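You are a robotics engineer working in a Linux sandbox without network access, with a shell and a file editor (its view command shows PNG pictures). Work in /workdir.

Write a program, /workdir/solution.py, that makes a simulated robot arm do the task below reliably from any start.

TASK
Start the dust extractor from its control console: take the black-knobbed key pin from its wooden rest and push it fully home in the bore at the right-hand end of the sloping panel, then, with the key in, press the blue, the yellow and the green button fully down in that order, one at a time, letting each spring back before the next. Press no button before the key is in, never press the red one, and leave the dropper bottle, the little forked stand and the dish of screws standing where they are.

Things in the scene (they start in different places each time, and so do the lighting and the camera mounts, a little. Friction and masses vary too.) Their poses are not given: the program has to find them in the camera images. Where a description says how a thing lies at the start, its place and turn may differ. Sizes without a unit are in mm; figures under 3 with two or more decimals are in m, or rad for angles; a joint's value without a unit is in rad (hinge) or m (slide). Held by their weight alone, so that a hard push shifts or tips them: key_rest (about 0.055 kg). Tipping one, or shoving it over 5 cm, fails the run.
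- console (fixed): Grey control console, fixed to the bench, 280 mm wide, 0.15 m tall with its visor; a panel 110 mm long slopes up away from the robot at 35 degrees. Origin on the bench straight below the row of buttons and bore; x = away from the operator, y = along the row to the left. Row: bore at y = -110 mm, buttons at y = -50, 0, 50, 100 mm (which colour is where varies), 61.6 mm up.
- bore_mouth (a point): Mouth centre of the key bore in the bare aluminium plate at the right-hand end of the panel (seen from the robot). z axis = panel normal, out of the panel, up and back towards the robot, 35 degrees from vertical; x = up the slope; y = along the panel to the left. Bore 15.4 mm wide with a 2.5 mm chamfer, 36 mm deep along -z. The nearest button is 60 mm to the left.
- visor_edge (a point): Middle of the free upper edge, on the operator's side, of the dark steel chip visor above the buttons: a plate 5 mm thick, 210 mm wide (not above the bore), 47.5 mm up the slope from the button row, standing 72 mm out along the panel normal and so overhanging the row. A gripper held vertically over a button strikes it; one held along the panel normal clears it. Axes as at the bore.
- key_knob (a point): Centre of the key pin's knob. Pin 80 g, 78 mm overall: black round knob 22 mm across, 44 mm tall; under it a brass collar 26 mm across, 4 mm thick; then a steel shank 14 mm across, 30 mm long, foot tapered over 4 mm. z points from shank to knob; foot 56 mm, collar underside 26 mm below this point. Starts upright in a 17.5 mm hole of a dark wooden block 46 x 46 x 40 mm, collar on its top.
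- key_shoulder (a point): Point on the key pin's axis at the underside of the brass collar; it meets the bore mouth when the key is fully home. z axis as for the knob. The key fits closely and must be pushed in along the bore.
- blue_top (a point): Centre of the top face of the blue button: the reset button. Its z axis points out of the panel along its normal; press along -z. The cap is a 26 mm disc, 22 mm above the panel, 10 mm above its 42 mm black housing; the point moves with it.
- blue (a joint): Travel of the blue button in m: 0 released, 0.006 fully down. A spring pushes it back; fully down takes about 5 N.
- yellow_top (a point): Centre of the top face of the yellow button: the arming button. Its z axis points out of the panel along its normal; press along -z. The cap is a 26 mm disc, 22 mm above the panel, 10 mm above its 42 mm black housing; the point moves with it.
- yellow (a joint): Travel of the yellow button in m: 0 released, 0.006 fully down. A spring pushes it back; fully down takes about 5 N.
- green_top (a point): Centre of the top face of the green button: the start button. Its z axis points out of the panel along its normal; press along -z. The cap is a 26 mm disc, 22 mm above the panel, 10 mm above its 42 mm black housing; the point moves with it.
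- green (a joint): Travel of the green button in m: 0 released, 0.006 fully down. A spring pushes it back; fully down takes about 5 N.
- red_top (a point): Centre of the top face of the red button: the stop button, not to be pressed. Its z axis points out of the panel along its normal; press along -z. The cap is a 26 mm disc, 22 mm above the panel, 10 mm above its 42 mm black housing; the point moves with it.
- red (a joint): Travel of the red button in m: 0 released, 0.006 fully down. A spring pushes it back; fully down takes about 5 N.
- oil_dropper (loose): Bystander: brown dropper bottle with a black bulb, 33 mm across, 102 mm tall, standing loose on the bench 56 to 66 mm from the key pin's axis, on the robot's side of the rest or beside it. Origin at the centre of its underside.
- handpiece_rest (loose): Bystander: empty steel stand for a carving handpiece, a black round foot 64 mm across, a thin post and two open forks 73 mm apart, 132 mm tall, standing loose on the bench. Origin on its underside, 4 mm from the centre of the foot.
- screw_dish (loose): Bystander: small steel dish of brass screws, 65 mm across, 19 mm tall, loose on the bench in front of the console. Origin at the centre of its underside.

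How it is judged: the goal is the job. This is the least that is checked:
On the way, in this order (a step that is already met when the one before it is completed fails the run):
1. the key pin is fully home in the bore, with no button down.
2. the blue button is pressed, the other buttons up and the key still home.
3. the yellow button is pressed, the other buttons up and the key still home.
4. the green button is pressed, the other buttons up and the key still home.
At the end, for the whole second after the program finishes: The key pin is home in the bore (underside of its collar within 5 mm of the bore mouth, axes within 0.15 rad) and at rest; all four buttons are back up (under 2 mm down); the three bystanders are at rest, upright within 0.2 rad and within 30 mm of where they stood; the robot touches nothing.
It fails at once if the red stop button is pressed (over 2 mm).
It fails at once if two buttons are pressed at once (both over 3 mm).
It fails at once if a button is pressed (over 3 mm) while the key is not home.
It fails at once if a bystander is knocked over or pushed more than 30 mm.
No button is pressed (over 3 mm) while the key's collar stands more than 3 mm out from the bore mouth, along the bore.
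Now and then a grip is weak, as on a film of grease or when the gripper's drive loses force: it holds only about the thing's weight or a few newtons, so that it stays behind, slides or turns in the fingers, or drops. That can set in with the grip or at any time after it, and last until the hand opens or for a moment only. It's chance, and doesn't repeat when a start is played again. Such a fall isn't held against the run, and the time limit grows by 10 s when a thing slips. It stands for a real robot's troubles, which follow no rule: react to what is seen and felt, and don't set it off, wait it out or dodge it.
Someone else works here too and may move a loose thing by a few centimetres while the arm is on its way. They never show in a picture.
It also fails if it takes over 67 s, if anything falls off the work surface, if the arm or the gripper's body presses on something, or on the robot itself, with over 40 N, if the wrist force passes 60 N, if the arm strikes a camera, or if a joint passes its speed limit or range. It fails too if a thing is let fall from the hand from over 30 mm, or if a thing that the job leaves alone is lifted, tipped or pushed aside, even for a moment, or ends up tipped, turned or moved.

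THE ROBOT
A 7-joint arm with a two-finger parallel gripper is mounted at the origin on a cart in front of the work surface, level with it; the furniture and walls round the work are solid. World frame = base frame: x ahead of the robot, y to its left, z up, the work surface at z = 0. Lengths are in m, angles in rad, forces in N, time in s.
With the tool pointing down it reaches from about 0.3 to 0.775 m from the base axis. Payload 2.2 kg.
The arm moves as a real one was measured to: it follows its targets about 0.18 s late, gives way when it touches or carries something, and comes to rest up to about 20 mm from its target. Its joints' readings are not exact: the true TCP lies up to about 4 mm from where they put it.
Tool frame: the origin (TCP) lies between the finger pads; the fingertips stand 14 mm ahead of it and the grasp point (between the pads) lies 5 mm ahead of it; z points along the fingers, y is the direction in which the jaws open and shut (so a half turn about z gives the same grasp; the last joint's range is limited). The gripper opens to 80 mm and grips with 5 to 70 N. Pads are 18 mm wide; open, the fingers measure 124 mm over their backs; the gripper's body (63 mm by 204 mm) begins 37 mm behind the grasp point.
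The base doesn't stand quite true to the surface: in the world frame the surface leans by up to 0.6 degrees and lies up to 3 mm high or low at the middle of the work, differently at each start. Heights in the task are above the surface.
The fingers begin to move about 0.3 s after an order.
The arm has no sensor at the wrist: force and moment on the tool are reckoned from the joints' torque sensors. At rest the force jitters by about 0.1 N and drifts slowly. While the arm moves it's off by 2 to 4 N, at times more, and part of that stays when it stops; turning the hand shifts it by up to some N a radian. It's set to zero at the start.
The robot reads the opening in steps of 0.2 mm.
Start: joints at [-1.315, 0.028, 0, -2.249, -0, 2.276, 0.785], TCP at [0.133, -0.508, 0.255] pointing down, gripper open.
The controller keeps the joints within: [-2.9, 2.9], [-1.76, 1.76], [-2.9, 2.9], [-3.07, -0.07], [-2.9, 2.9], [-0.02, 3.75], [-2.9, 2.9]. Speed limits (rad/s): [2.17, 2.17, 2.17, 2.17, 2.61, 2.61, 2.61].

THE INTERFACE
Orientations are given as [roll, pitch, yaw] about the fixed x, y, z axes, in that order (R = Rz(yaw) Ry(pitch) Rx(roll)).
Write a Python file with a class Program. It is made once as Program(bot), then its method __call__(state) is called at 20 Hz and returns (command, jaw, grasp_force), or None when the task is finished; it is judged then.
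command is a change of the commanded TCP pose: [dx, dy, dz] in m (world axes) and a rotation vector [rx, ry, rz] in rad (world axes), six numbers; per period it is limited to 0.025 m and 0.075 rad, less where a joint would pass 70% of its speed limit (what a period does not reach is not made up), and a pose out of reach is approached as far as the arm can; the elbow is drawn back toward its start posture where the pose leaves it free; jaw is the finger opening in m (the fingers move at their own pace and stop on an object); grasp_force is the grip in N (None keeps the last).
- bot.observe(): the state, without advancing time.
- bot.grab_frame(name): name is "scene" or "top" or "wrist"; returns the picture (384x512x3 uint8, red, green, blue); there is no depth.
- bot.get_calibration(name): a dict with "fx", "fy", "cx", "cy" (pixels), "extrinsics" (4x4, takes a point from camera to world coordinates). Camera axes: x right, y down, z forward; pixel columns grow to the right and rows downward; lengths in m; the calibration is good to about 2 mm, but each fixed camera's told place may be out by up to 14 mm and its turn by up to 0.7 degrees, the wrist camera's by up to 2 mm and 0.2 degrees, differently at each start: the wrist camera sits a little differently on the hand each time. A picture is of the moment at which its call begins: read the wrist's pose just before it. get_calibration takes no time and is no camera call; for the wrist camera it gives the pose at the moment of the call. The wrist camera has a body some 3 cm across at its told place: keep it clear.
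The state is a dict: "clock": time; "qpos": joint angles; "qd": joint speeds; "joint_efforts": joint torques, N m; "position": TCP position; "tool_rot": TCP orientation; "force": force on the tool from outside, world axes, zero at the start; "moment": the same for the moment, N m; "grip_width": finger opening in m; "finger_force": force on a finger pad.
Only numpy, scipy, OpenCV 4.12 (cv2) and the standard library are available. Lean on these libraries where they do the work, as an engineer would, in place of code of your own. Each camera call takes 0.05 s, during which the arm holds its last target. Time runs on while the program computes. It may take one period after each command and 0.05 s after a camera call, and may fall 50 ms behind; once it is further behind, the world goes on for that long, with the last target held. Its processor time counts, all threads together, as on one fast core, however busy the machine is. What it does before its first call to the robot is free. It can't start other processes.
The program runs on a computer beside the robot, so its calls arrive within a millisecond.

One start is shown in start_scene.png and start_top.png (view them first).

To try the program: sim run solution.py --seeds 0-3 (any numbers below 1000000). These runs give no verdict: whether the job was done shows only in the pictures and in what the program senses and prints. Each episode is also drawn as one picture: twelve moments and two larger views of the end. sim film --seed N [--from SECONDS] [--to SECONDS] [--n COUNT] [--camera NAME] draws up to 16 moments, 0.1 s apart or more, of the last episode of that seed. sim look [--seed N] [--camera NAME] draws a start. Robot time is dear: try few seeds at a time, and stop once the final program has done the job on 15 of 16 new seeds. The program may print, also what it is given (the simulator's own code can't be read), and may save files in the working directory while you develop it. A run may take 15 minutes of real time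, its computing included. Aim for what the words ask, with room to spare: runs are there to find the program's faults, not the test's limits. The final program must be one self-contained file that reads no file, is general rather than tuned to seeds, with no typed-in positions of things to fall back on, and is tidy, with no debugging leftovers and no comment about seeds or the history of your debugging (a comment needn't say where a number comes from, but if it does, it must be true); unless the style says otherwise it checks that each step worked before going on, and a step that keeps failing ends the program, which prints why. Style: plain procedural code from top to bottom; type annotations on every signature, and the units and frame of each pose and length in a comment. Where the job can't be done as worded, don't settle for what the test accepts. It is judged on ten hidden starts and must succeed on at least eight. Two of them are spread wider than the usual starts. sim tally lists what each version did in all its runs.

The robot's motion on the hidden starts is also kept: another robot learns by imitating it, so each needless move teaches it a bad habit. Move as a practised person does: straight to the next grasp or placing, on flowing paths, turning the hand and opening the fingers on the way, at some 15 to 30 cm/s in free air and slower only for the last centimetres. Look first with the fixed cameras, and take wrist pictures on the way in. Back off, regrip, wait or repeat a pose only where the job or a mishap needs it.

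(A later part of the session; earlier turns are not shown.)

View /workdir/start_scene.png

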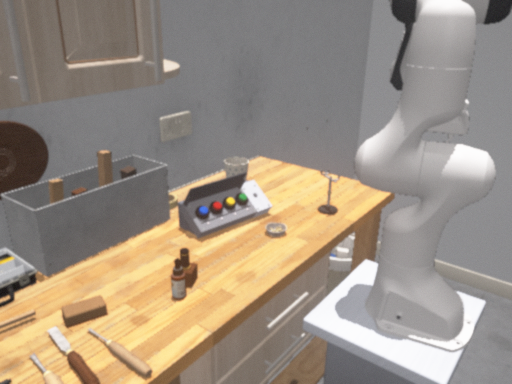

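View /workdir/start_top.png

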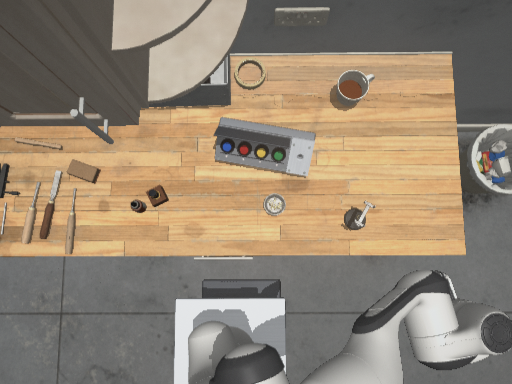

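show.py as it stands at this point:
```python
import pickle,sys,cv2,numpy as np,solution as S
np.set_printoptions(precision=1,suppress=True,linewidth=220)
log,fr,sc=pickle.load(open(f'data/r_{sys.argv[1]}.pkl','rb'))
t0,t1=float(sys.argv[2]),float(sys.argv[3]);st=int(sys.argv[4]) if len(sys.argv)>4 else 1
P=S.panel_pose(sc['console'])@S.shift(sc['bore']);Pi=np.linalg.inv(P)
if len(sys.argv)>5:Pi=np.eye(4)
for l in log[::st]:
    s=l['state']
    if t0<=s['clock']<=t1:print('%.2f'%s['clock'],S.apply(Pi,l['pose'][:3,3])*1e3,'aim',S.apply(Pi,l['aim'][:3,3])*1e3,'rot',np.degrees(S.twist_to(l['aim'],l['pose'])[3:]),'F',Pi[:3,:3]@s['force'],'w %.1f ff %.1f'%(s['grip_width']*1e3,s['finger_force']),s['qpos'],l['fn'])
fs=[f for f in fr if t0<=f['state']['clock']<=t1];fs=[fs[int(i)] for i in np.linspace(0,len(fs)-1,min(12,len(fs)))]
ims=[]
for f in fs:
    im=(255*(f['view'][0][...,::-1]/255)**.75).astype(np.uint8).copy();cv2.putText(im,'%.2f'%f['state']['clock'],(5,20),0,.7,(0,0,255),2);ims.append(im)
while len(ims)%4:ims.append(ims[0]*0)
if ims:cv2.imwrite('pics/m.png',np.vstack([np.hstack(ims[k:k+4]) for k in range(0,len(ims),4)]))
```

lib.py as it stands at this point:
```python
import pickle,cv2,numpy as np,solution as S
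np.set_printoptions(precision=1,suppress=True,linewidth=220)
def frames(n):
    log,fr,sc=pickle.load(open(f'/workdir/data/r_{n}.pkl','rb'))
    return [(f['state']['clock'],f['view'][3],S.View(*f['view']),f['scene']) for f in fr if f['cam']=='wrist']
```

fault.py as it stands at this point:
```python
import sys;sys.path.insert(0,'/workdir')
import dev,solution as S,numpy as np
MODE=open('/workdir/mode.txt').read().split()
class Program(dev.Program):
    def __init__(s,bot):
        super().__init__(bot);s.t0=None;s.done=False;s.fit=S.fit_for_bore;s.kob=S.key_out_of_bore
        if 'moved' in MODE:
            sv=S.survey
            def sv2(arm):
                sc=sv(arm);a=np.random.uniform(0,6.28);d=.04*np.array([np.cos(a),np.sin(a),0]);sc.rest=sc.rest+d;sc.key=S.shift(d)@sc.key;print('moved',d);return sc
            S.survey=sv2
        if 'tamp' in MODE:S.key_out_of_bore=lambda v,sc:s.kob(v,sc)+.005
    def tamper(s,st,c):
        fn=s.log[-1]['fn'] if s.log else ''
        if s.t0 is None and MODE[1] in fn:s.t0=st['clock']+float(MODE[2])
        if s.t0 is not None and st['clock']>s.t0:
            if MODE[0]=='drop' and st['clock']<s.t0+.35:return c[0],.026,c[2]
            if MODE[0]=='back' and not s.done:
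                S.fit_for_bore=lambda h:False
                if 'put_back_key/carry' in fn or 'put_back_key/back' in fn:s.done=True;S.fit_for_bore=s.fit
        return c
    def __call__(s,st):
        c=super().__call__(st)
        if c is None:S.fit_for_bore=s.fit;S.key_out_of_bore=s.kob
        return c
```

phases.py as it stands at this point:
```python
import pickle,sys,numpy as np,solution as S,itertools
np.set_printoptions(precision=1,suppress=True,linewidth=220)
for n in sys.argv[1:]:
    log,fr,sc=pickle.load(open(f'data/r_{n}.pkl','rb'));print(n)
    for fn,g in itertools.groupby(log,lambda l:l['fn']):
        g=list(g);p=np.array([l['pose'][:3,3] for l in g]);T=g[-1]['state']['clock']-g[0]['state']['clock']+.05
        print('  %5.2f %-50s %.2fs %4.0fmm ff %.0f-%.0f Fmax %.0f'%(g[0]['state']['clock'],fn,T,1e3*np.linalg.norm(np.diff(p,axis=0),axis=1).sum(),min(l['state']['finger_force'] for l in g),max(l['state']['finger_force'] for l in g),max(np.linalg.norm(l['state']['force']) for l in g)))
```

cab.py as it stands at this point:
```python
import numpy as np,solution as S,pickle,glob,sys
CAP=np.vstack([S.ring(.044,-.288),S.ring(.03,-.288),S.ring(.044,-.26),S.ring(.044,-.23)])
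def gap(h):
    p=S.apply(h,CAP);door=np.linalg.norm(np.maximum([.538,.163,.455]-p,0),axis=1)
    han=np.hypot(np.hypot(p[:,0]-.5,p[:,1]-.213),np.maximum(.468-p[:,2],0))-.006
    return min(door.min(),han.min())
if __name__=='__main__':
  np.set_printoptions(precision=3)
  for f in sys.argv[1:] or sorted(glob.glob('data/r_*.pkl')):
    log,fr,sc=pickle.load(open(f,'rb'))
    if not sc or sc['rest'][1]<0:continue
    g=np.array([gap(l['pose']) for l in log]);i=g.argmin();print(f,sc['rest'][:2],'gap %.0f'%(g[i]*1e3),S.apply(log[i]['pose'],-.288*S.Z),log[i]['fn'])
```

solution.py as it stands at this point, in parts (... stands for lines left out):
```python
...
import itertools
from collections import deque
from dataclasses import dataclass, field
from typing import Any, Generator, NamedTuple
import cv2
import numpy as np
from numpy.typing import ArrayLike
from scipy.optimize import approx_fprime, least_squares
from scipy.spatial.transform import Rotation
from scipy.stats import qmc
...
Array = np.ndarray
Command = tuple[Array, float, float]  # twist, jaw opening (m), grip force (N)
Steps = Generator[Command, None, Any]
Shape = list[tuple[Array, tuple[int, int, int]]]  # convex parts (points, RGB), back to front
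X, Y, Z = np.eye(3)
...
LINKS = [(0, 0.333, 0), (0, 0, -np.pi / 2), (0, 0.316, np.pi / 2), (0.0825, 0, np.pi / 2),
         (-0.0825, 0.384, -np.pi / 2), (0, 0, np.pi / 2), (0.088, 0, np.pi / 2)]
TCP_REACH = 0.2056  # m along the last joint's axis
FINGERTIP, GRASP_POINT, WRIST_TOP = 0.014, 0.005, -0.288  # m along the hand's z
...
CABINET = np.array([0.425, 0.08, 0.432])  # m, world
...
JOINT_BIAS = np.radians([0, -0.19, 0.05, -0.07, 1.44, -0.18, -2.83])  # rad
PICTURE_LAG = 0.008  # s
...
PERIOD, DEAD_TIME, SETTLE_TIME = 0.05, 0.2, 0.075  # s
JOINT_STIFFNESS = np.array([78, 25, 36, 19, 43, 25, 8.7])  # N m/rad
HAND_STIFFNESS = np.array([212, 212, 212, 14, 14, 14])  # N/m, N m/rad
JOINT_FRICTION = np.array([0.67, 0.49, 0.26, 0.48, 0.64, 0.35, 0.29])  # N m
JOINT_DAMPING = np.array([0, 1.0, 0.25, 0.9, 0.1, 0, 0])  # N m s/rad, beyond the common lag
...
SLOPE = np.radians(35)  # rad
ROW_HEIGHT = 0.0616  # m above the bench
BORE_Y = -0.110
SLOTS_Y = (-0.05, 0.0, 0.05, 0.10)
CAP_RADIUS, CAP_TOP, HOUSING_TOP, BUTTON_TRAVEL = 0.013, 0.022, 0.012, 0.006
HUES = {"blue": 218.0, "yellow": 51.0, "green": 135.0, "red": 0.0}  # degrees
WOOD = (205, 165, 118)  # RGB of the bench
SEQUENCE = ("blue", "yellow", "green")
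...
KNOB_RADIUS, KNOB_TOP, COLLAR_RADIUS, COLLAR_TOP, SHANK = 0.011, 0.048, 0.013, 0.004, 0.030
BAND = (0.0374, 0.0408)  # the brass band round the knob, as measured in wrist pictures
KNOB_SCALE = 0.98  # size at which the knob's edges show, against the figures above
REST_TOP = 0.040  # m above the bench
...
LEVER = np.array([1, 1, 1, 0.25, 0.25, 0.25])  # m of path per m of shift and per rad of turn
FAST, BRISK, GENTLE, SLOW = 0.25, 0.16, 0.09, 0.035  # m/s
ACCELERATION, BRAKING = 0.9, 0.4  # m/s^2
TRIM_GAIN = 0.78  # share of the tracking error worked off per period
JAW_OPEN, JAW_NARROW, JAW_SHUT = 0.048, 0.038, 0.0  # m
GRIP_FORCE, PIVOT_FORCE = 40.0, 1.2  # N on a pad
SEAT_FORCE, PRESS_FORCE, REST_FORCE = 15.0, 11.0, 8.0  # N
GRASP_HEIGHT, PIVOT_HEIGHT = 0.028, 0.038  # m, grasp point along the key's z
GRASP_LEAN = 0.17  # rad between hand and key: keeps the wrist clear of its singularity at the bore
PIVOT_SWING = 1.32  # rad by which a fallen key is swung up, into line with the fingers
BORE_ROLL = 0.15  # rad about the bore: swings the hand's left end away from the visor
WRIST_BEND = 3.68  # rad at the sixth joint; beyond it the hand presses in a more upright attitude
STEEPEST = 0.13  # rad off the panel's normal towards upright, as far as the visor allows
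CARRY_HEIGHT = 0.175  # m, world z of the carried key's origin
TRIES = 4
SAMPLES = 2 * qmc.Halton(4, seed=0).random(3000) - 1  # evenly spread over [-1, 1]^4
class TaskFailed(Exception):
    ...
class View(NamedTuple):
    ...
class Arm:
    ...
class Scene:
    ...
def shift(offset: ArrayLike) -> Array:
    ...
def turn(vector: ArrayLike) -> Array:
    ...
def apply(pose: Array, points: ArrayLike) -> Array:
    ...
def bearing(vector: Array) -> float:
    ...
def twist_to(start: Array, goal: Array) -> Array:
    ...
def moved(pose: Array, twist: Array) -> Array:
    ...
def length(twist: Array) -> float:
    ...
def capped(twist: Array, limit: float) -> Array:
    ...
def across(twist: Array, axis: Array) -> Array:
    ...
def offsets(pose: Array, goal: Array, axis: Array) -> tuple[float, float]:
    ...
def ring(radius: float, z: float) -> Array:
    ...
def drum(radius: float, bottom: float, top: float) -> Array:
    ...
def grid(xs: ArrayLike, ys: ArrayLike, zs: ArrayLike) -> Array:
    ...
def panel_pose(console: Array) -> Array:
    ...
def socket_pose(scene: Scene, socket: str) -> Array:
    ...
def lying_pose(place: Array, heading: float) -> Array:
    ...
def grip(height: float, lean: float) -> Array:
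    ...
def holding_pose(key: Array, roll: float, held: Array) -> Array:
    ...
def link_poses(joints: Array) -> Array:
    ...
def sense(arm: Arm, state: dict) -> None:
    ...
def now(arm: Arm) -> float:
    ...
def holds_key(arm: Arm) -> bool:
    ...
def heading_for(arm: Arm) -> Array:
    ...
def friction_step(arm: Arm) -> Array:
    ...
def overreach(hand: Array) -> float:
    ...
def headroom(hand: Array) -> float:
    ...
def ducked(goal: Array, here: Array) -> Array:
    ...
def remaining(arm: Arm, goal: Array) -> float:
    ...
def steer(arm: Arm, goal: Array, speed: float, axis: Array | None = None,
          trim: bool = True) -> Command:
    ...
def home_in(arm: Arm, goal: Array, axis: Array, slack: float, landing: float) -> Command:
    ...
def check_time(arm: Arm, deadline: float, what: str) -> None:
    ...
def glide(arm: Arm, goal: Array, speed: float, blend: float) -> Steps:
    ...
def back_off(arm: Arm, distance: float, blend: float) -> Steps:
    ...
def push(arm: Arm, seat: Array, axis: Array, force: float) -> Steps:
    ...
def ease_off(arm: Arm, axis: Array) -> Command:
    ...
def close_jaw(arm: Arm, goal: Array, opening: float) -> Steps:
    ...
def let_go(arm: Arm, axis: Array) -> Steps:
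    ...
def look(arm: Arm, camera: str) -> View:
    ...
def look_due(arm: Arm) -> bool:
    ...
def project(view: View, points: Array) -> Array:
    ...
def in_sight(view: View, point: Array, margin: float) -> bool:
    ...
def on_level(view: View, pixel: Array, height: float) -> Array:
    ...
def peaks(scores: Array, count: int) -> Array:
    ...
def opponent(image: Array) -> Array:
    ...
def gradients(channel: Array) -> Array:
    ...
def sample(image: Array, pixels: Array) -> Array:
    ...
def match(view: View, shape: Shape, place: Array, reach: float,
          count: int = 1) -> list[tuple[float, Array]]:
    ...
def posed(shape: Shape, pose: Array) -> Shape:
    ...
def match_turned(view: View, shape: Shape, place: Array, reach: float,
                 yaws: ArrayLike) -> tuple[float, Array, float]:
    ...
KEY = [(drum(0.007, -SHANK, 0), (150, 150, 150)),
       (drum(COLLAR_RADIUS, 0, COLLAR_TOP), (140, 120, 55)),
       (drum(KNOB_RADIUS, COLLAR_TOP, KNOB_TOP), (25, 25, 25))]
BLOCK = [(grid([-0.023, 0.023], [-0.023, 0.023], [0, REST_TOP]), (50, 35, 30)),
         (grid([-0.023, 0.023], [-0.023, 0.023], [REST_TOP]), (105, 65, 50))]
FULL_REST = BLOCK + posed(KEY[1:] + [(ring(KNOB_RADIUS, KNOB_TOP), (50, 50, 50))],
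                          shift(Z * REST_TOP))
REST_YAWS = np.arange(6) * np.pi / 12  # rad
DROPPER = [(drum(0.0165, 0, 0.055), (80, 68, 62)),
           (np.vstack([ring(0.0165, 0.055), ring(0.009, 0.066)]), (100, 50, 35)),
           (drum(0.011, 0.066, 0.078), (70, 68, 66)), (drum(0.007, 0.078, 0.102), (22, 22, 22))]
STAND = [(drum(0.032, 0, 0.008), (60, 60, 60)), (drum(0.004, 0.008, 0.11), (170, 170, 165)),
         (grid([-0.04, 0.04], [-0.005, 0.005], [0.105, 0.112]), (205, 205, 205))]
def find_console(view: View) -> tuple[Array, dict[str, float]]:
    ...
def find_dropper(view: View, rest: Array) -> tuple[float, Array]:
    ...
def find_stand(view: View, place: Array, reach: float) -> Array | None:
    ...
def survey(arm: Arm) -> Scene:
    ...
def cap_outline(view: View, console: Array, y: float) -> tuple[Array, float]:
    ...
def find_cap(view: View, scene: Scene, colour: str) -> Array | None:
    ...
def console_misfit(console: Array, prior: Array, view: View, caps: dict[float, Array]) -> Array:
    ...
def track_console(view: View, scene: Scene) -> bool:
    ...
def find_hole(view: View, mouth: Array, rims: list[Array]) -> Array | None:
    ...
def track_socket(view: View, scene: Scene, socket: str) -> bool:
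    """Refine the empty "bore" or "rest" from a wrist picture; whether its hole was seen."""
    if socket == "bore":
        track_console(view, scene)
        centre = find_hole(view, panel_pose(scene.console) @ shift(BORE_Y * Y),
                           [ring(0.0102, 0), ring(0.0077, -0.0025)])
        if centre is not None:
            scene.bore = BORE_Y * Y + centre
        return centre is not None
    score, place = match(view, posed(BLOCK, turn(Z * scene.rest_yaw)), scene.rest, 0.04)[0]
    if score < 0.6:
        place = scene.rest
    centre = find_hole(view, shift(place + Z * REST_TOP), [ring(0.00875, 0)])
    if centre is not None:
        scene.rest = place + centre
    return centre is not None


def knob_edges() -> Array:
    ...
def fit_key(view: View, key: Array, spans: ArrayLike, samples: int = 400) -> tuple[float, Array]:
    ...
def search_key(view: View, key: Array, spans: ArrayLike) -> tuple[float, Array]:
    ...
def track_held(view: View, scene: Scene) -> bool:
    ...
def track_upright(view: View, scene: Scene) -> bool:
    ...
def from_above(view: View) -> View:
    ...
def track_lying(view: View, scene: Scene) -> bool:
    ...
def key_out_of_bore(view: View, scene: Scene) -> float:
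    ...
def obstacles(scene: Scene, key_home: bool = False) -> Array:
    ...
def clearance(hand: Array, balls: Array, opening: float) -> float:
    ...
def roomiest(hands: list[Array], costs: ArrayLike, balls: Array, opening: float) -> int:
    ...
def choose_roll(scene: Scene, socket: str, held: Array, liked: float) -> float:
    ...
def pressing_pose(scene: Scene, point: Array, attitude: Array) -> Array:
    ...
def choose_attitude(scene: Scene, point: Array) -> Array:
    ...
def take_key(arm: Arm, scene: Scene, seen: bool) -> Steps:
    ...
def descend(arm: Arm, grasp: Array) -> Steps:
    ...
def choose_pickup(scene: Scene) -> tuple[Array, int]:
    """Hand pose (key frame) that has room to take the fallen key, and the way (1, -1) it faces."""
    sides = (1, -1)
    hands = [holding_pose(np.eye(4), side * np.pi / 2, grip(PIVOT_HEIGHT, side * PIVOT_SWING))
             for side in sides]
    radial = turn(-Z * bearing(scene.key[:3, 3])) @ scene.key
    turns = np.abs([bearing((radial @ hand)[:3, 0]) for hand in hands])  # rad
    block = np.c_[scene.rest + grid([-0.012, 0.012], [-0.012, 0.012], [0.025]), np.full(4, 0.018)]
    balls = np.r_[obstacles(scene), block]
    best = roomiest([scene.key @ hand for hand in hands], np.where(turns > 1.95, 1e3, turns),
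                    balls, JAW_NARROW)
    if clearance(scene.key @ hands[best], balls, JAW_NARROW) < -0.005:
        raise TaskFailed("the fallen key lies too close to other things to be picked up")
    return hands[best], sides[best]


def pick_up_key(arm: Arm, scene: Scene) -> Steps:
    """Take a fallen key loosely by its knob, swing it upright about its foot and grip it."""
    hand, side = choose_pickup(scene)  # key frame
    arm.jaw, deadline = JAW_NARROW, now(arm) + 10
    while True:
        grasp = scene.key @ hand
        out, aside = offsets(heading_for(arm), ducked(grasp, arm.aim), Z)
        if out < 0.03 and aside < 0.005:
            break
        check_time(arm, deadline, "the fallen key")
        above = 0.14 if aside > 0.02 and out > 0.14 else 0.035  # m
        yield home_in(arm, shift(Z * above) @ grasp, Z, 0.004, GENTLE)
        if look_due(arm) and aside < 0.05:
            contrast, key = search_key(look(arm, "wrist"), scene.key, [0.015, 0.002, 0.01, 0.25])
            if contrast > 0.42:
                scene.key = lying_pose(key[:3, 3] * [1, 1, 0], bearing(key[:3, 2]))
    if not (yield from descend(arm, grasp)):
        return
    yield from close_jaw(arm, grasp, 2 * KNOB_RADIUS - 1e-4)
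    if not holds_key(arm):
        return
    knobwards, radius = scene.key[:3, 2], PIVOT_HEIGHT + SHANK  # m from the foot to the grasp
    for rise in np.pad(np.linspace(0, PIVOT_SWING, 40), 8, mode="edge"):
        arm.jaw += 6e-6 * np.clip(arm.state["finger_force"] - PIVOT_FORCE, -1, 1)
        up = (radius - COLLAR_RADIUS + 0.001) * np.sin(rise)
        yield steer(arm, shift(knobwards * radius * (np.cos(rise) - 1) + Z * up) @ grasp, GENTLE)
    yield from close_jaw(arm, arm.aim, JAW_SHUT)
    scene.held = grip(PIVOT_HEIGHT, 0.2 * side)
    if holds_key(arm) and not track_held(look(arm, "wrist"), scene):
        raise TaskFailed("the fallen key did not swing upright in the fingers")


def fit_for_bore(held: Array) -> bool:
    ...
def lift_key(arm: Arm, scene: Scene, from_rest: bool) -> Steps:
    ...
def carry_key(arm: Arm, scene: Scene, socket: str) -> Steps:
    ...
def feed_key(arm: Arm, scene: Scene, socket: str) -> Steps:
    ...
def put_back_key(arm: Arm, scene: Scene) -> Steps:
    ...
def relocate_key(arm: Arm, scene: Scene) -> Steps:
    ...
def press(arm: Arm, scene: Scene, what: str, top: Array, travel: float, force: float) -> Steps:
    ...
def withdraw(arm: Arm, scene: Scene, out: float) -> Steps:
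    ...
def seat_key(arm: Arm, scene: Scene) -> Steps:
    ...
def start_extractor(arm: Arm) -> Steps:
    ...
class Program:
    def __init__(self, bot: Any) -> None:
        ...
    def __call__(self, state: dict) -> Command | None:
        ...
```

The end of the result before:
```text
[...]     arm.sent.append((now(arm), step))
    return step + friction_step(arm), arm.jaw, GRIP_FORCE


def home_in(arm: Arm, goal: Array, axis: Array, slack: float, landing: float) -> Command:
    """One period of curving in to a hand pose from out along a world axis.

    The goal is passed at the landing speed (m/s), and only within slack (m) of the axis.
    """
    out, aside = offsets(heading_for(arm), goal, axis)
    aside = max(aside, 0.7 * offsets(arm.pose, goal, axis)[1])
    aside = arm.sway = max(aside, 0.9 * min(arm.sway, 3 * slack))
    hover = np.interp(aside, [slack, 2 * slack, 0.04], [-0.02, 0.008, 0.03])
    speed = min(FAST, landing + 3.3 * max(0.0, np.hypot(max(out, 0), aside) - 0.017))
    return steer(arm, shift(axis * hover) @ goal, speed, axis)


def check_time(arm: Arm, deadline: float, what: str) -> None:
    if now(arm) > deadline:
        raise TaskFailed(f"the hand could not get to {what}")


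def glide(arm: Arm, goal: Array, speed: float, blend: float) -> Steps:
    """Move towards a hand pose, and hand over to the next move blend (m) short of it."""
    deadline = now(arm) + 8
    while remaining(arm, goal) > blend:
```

```bash
cd /workdir && python show.py 361_266 5 12 1000 >/dev/null; python - <<'E'
from lib import *
np.set_printoptions(precision=3)
log,fr,sc=pickle.load(open('data/r_361_266.pkl','rb'));s=S.Scene(**sc);print(s.key[:3,3],s.key[:3,2],s.console,s.rest,s.dropper)
for key in s.key,S.lying_pose(np.array([.406,-.184,0]),2.52):
  for side,roll in((1,np.pi/2),(-1,-np.pi/2)):
    h=S.holding_pose(key,roll,S.grip(S.PIVOT_HEIGHT,side*(np.pi/2-.25)));B=S.obstacles(s);c=[S.clearance(h,b[None],.038) for b in B];print(min(c),np.argmin(c),B[np.argmin(c)],h[:3,3],h[:3,0])
E
```

View /workdir/pics/m.png

```text
[ 0.39  -0.192  0.016] [-0.898  0.441  0.   ] [ 0.58  -0.165  0.002 -0.072] [ 0.379 -0.277  0.001] [ 0.32  -0.263  0.   ]
-0.021034291748344314 91 [ 0.32  -0.263  0.072  0.014] [ 0.355 -0.175  0.021] [ 0.87  -0.427  0.247]
-0.0210342917483443 91 [ 0.32  -0.263  0.072  0.014] [ 0.355 -0.175  0.021] [-0.87   0.427 -0.247]
-0.0067681601229827165 90 [ 0.32  -0.263  0.05   0.02 ] [ 0.374 -0.161  0.018] [ 0.788 -0.564  0.247]
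-0.006768160122982668 90 [ 0.32  -0.263  0.05   0.02 ] [ 0.374 -0.161  0.018] [-0.788  0.564 -0.247]
```

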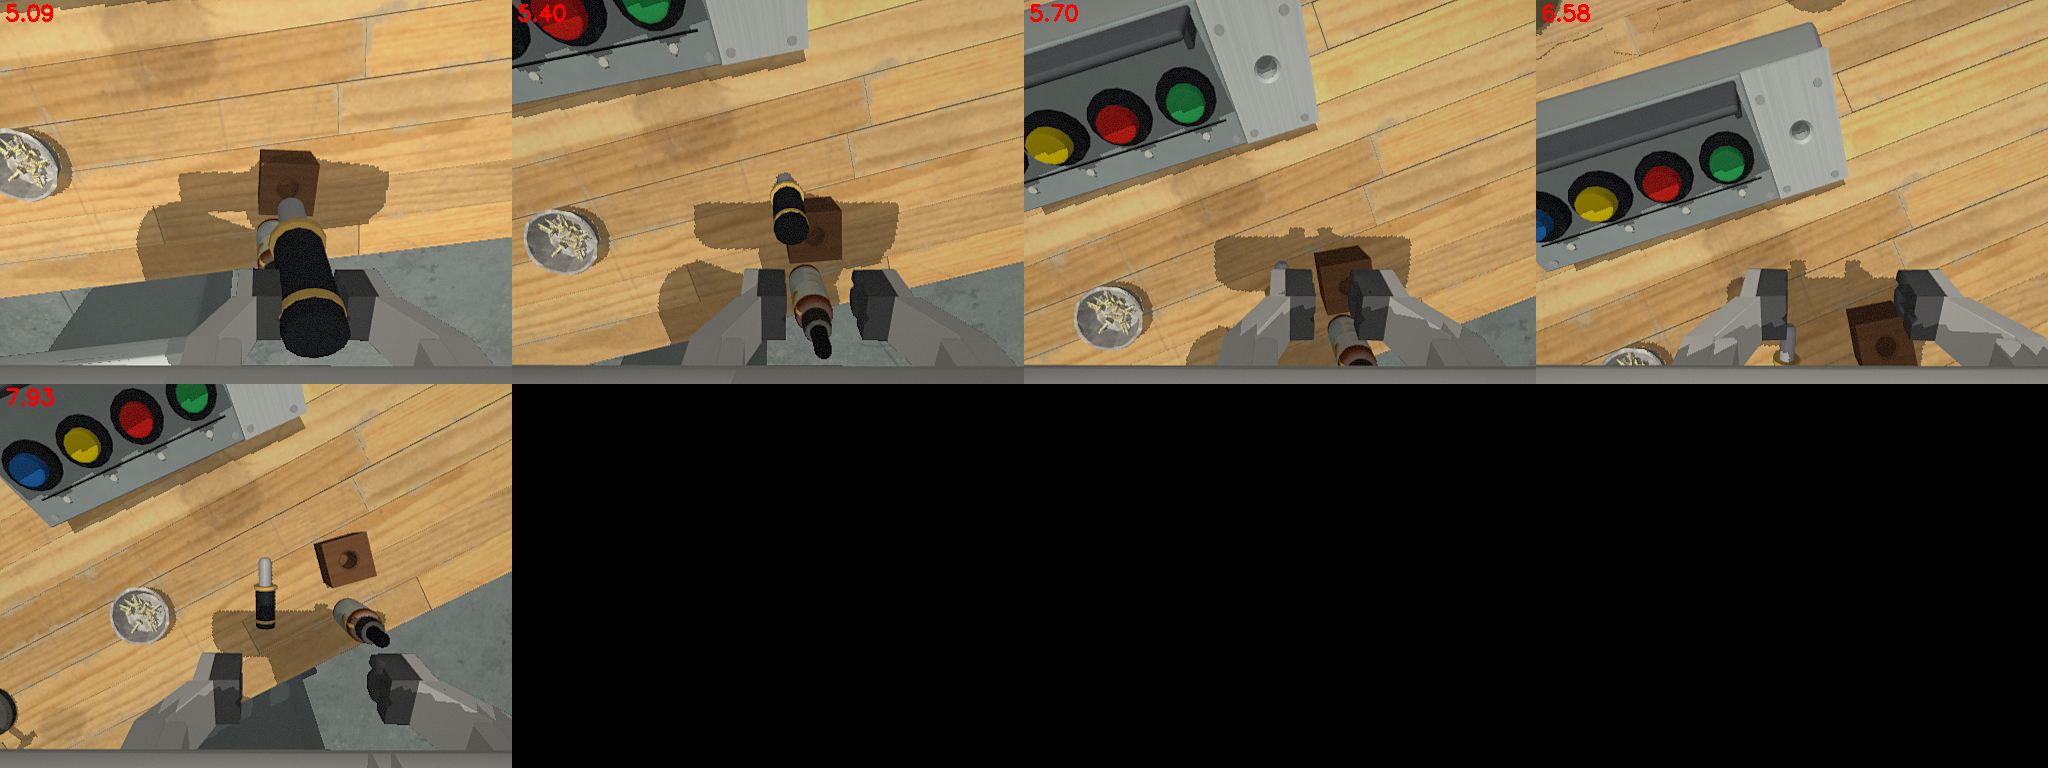

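```bash
cd /workdir && sed -i 's/balls, JAW_NARROW) < -0.005:/balls, JAW_NARROW) < -0.008:  # the outlines are generous/' solution.py && awk 'length>100' solution.py; echo "drop seat_key/carry_key 0.75" > mode.txt; sim run fault.py --seeds 112 | tee out.txt; python phases.py 504_269 | grep -v press; python cab.py data/r_504_269.pkl; python show.py 504_269 8 22 1000 >/dev/null
```

View /workdir/pics/m.png

```text
seed 112: ran (35.91 s, 3.71 s of it while the program computed)
  peaks (forces smoothed over 0.04 s; joint_speed as a share of its limit): {'wrist_N': 15.88, 'joint_speed': 0.64}
  printed:
    log 504_269
    The key is out of the hand; found it at the bench.
    The grip on the key is failing; putting it back to grip it again.
    The key caught on the mouth of the rest; trying again.
    The key caught on the mouth of the rest; trying again.
    The key caught on the mouth of the rest; trying again.
    The key caught on the mouth of the rest; trying again.
    The key caught on the mouth of the rest; trying again.
    The key caught on the mouth of the rest; trying again.
    Stopped: the key will not go into the rest.
seed 112 drawn, picture: /workdir/pics/film_86_112.png
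1 run
504_269
   0.00 seat_key/take_key/glide                            2.46s  447mm ff 0-0 Fmax 3
   2.46 seat_key/take_key                                  2.37s  419mm ff 0-0 Fmax 4
   4.88 seat_key/take_key/descend                          0.45s   33mm ff 0-0 Fmax 2
   5.33 seat_key/take_key/close_jaw                        0.65s   14mm ff 0-0 Fmax 2
   5.97 seat_key/lift_key                                  1.13s   81mm ff 40-40 Fmax 5
   7.15 seat_key/carry_key                                 1.71s  287mm ff 0-40 Fmax 4
   8.86 seat_key/relocate_key                              0.85s   59mm ff 0-0 Fmax 4
   9.71 seat_key/relocate_key/glide                        0.58s   33mm ff 0-0 Fmax 3
  10.29 seat_key/relocate_key                              0.40s   15mm ff 0-0 Fmax 2
  10.69 seat_key/pick_up_key                               2.92s  300mm ff 0-0 Fmax 4
  13.62 seat_key/pick_up_key/descend                       0.25s   20mm ff 0-0 Fmax 3
  13.87 seat_key/pick_up_key/close_jaw                     0.60s   21mm ff 0-0 Fmax 4
  14.47 seat_key/pick_up_key                               2.80s   77mm ff 0-1 Fmax 6
  17.27 seat_key/pick_up_key/close_jaw                     0.60s    1mm ff 1-40 Fmax 3
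  17.87 seat_key/lift_key                                  0.76s   53mm ff 40-40 Fmax 4
  18.62 seat_key/put_back_key/back_off/glide               0.40s   58mm ff 40-40 Fmax 3
  19.02 seat_key/put_back_key/carry_key                    1.15s  155mm ff 40-40 Fmax 3
  20.18 seat_key/put_back_key/feed_key                     4.81s  220mm ff 40-40 Fmax 4
  24.98 seat_key/put_back_key/feed_key/push                0.20s    4mm ff 40-40 Fmax 8
  25.18 seat_key/put_back_key/feed_key                     0.05s    0mm ff 40-40 Fmax 10
  25.33 seat_key/put_back_key/feed_key/glide               0.40s   11mm ff 40-40 Fmax 11
  25.73 seat_key/put_back_key/feed_key                     1.22s   47mm ff 40-40 Fmax 4
  26.95 seat_key/put_back_key/feed_key/push                0.30s    6mm ff 40-40 Fmax 9
  27.25 seat_key/put_back_key/feed_key                     0.05s    0mm ff 40-40 Fmax 10
  27.35 seat_key/put_back_key/feed_key/glide               0.40s   10mm ff 40-40 Fmax 12
  27.75 seat_key/put_back_key/feed_key                     1.07s   57mm ff 40-40 Fmax 3
  28.82 seat_key/put_back_key/feed_key/push                0.25s    4mm ff 40-40 Fmax 12
  29.07 seat_key/put_back_key/feed_key                     0.05s    0mm ff 40-40 Fmax 14
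  29.23 seat_key/put_back_key/feed_key/glide               0.40s    8mm ff 40-40 Fmax 16
  29.62 seat_key/put_back_key/feed_key                     0.93s   51mm ff 40-40 Fmax 3
  30.55 seat_key/put_back_key/feed_key/push                0.25s    4mm ff 40-40 Fmax 9
  30.80 seat_key/put_back_key/feed_key                     0.05s    0mm ff 40-40 Fmax 10
  30.95 seat_key/put_back_key/feed_key/glide               0.40s    9mm ff 40-40 Fmax 11
  31.35 seat_key/put_back_key/feed_key                     1.10s   52mm ff 40-40 Fmax 2
  32.45 seat_key/put_back_key/feed_key/push                0.10s    1mm ff 40-40 Fmax 2
  32.55 seat_key/put_back_key/feed_key                     0.05s    0mm ff 40-40 Fmax 15
  32.65 seat_key/put_back_key/feed_key/glide               0.40s    8mm ff 40-40 Fmax 8
  33.05 seat_key/put_back_key/feed_key                     0.86s   52mm ff 40-40 Fmax 3
  33.91 seat_key/put_back_key/feed_key/push                0.15s    2mm ff 40-40 Fmax 3
  34.06 seat_key/put_back_key/feed_key                     0.05s    0mm ff 40-40 Fmax 12
  34.21 seat_key/put_back_key/feed_key/glide               0.40s    9mm ff 40-40 Fmax 9
  34.61                                                    0.05s    0mm ff 40-40 Fmax 1
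data/r_504_269.pkl [0.5   0.228] gap 22 [0.44  0.183 0.445] seat_key/carry_key
```

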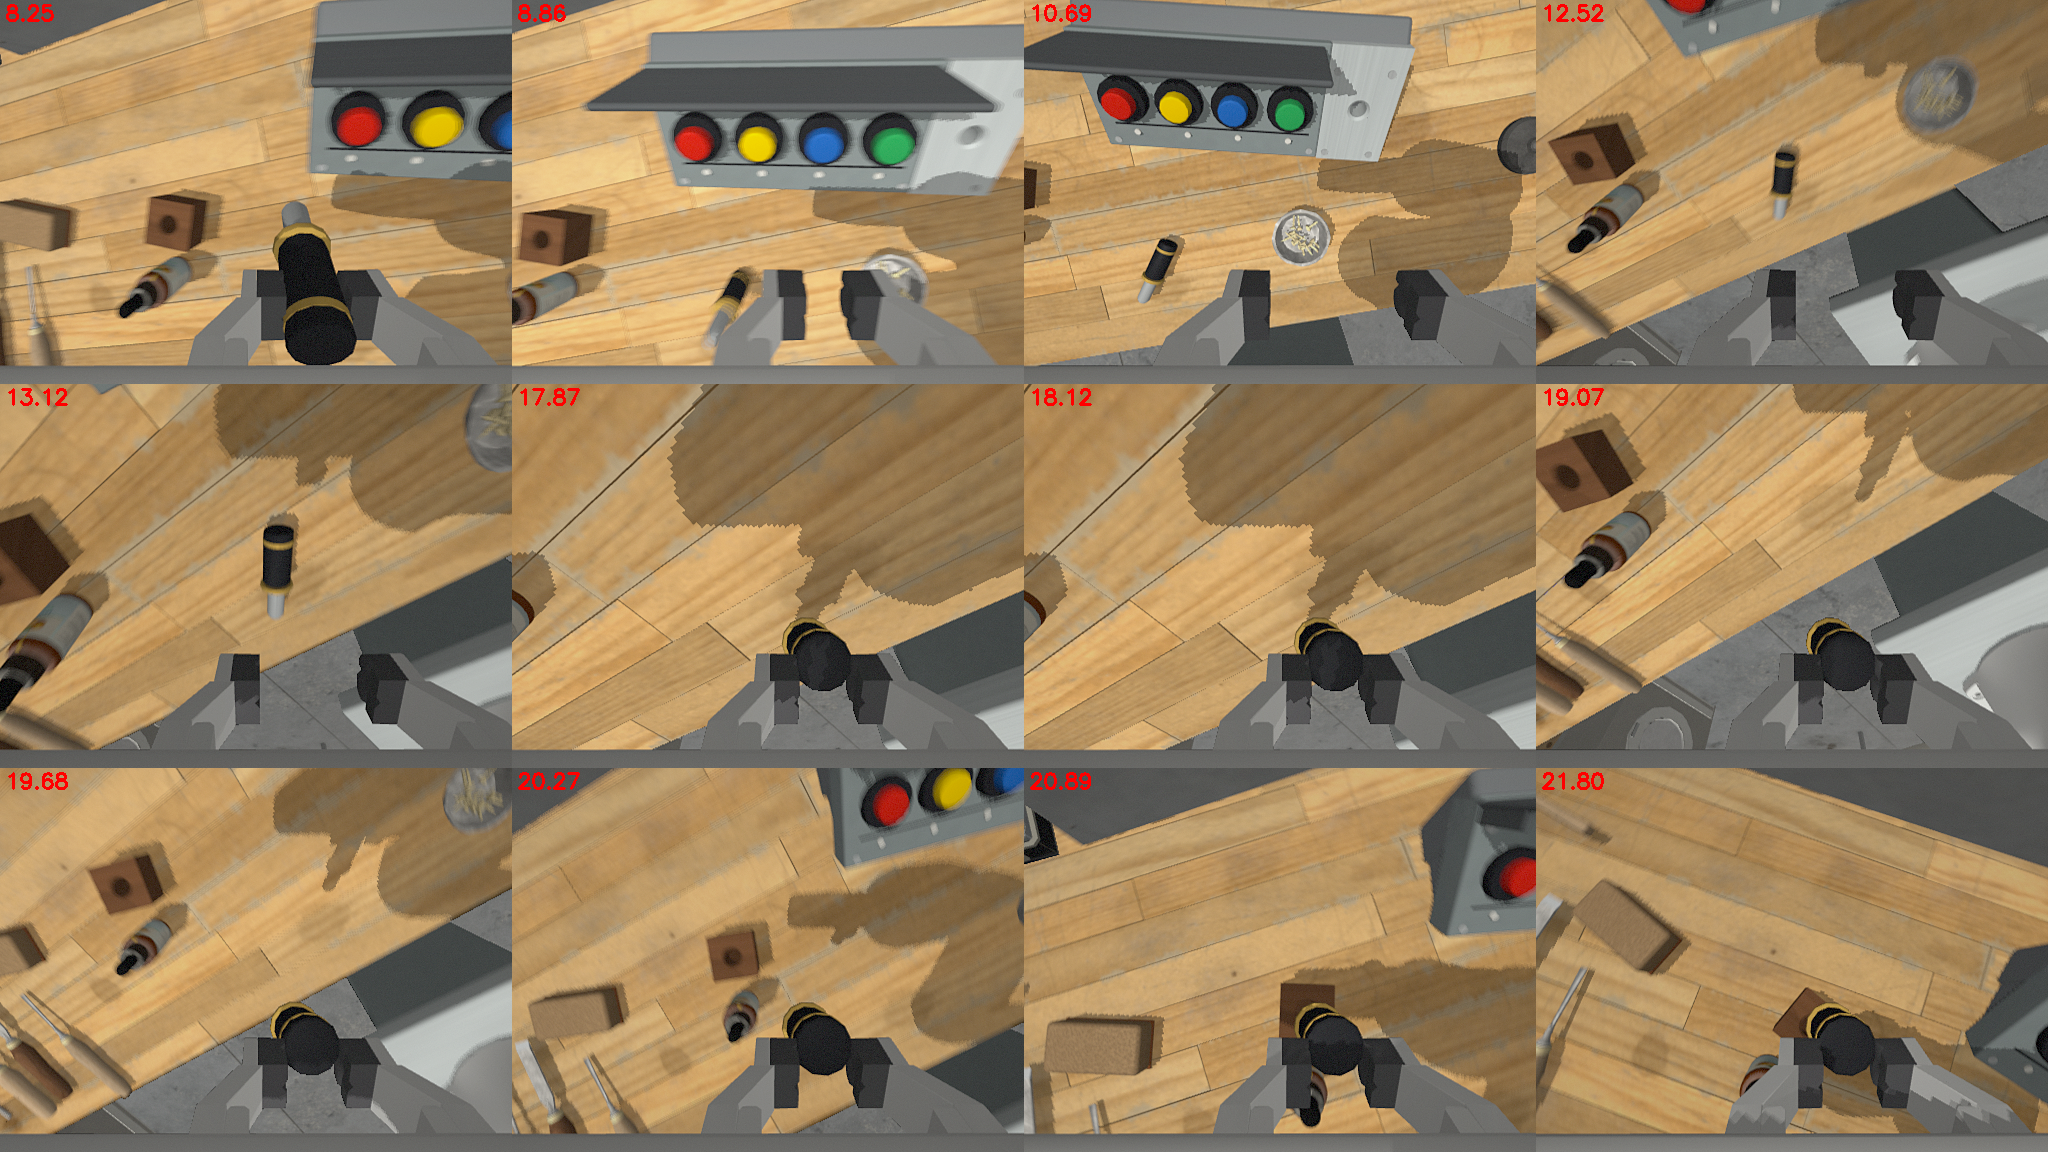

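```bash
cd /workdir && python - <<'E'
from lib import *
log,fr,sc=pickle.load(open('data/r_504_269.pkl','rb'));h=sc['held'];print(np.arctan2(-h[0,2],-h[2,2]),S.apply(np.linalg.inv(h),S.Z*.005)*1e3)
log,fr,sc=pickle.load(open('keep/drop17.pkl','rb'));h=sc['held'];print(np.arctan2(-h[0,2],-h[2,2]),S.apply(np.linalg.inv(h),S.Z*.005)*1e3)
s=open('solution.py').read()
def rep(a,b):
    global s
    assert s.count(a)==1,a
    s=s.replace(a,b)
rep('''        yield steer(arm, shift(knobwards * radius * (np.cos(rise) - 1) + Z * up) @ grasp, GENTLE)
''','''        swung = shift(knobwards * radius * (np.cos(rise) - 1) + Z * up) @ grasp
        yield steer(arm, swung @ turn(-Y * tilt * rise / PIVOT_SWING), GENTLE)
''')
rep('''    for rise in np.pad(''','''    tilt = 0.0 if side > 0 else 0.5  # rad, so that the key ends up leaning the usual way
    for rise in np.pad(''')
rep("grip(PIVOT_HEIGHT, 0.2 * side)","grip(PIVOT_HEIGHT, GRASP_LEAN)")
rep('''    score, place = match(view, posed(BLOCK, turn(Z * scene.rest_yaw)), scene.rest, 0.04)[0]
    if score < 0.6:
        place = scene.rest
    centre = find_hole(view, shift(place + Z * REST_TOP), [ring(0.00875, 0)])
    if centre is not None:
        scene.rest = place + centre
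''','''    centre = find_hole(view, socket_pose(scene, "rest"), [ring(0.00875, 0)])
    if centre is not None:
        scene.rest = scene.rest + centre
''')
open('solution.py','w').write(s)
E
sim run fault.py --seeds 112 | tee out.txt; python phases.py 504_269 | grep -v press; python cab.py data/r_504_269.pkl; python -c "
from lib import *
log,fr,sc=pickle.load(open('data/r_504_269.pkl','rb'));h=sc['held'];print(np.arctan2(-h[0,2],-h[2,2]),S.apply(np.linalg.inv(h),S.Z*.005)*1e3)"
```

```text
-0.42028342353354636 [-7.6  1.7 48.5]
0.3451629814230549 [ 7.6  1.1 41.9]
seed 112: ran (41.66 s, 3.11 s of it while the program computed)
  peaks (forces smoothed over 0.04 s; joint_speed as a share of its limit): {'wrist_N': 20.47, 'joint_speed': 0.65}
  printed:
    log 504_269
    The key is out of the hand; found it at the bench.
    The grip on the key is failing; putting it back to grip it again.
    The key is out of the hand; found it at the rest.
    The key is home and the blue, yellow and green buttons have been pressed.
seed 112 drawn, picture: /workdir/pics/film_87_112.png
1 run
504_269
   0.00 seat_key/take_key/glide                            2.47s  447mm ff 0-0 Fmax 4
   2.47 seat_key/take_key                                  2.36s  419mm ff 0-0 Fmax 4
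   4.88 seat_key/take_key/descend                          0.40s   29mm ff 0-0 Fmax 2
   5.28 seat_key/take_key/close_jaw                        0.65s   17mm ff 0-0 Fmax 2
   5.92 seat_key/lift_key                                  1.13s   84mm ff 40-40 Fmax 5
   7.15 seat_key/carry_key                                 1.68s  286mm ff 0-40 Fmax 4
   8.82 seat_key/relocate_key                              0.86s   59mm ff 0-0 Fmax 4
   9.68 seat_key/relocate_key/glide                        0.58s   33mm ff 0-0 Fmax 3
  10.26 seat_key/relocate_key                              0.40s   15mm ff 0-0 Fmax 2
  10.66 seat_key/pick_up_key                               2.77s  292mm ff 0-0 Fmax 4
  13.47 seat_key/pick_up_key/descend                       0.30s   23mm ff 0-0 Fmax 2
  13.78 seat_key/pick_up_key/close_jaw                     0.60s   21mm ff 0-0 Fmax 4
  14.38 seat_key/pick_up_key                               2.80s   78mm ff 0-1 Fmax 7
  17.18 seat_key/pick_up_key/close_jaw                     0.65s    2mm ff 1-40 Fmax 3
  17.82 seat_key/lift_key                                  0.65s   44mm ff 40-40 Fmax 4
  18.48 seat_key/put_back_key/back_off/glide               0.45s   73mm ff 40-40 Fmax 4
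  18.93 seat_key/put_back_key/carry_key                    1.60s  226mm ff 40-40 Fmax 4
  20.57 seat_key/put_back_key/feed_key                     2.70s  113mm ff 40-40 Fmax 4
  23.27 seat_key/put_back_key/feed_key/push                1.25s   36mm ff 40-40 Fmax 9
  24.52 seat_key/put_back_key/feed_key/let_go              0.55s    1mm ff 0-40 Fmax 11
  25.07 seat_key/relocate_key                              0.35s    0mm ff 0-0 Fmax 2
  25.43 seat_key/take_key/descend                          0.50s    8mm ff 0-0 Fmax 3
  25.93 seat_key/take_key/close_jaw                        0.65s   22mm ff 0-0 Fmax 3
  26.57 seat_key/lift_key                                  1.17s   90mm ff 40-40 Fmax 5
  27.87 seat_key/carry_key                                 1.97s  327mm ff 40-40 Fmax 6
  29.83 seat_key/feed_key                                  1.77s  151mm ff 40-40 Fmax 4
  31.60 seat_key/feed_key/push                             1.05s   34mm ff 40-40 Fmax 15
  32.65 seat_key/feed_key/let_go                           0.55s    1mm ff 0-40 Fmax 22
  33.20 withdraw/glide                                     0.36s    4mm ff 0-0 Fmax 3
  39.96 back_off/glide                                     0.40s   36mm ff 0-2 Fmax 4
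  40.36                                                    0.05s    0mm ff 0-0 Fmax 4
data/r_504_269.pkl [0.501 0.249] gap 22 [0.457 0.209 0.433] seat_key/put_back_key/feed_key
0.1898290564293831 [-0.6  2.1 27.7]
```

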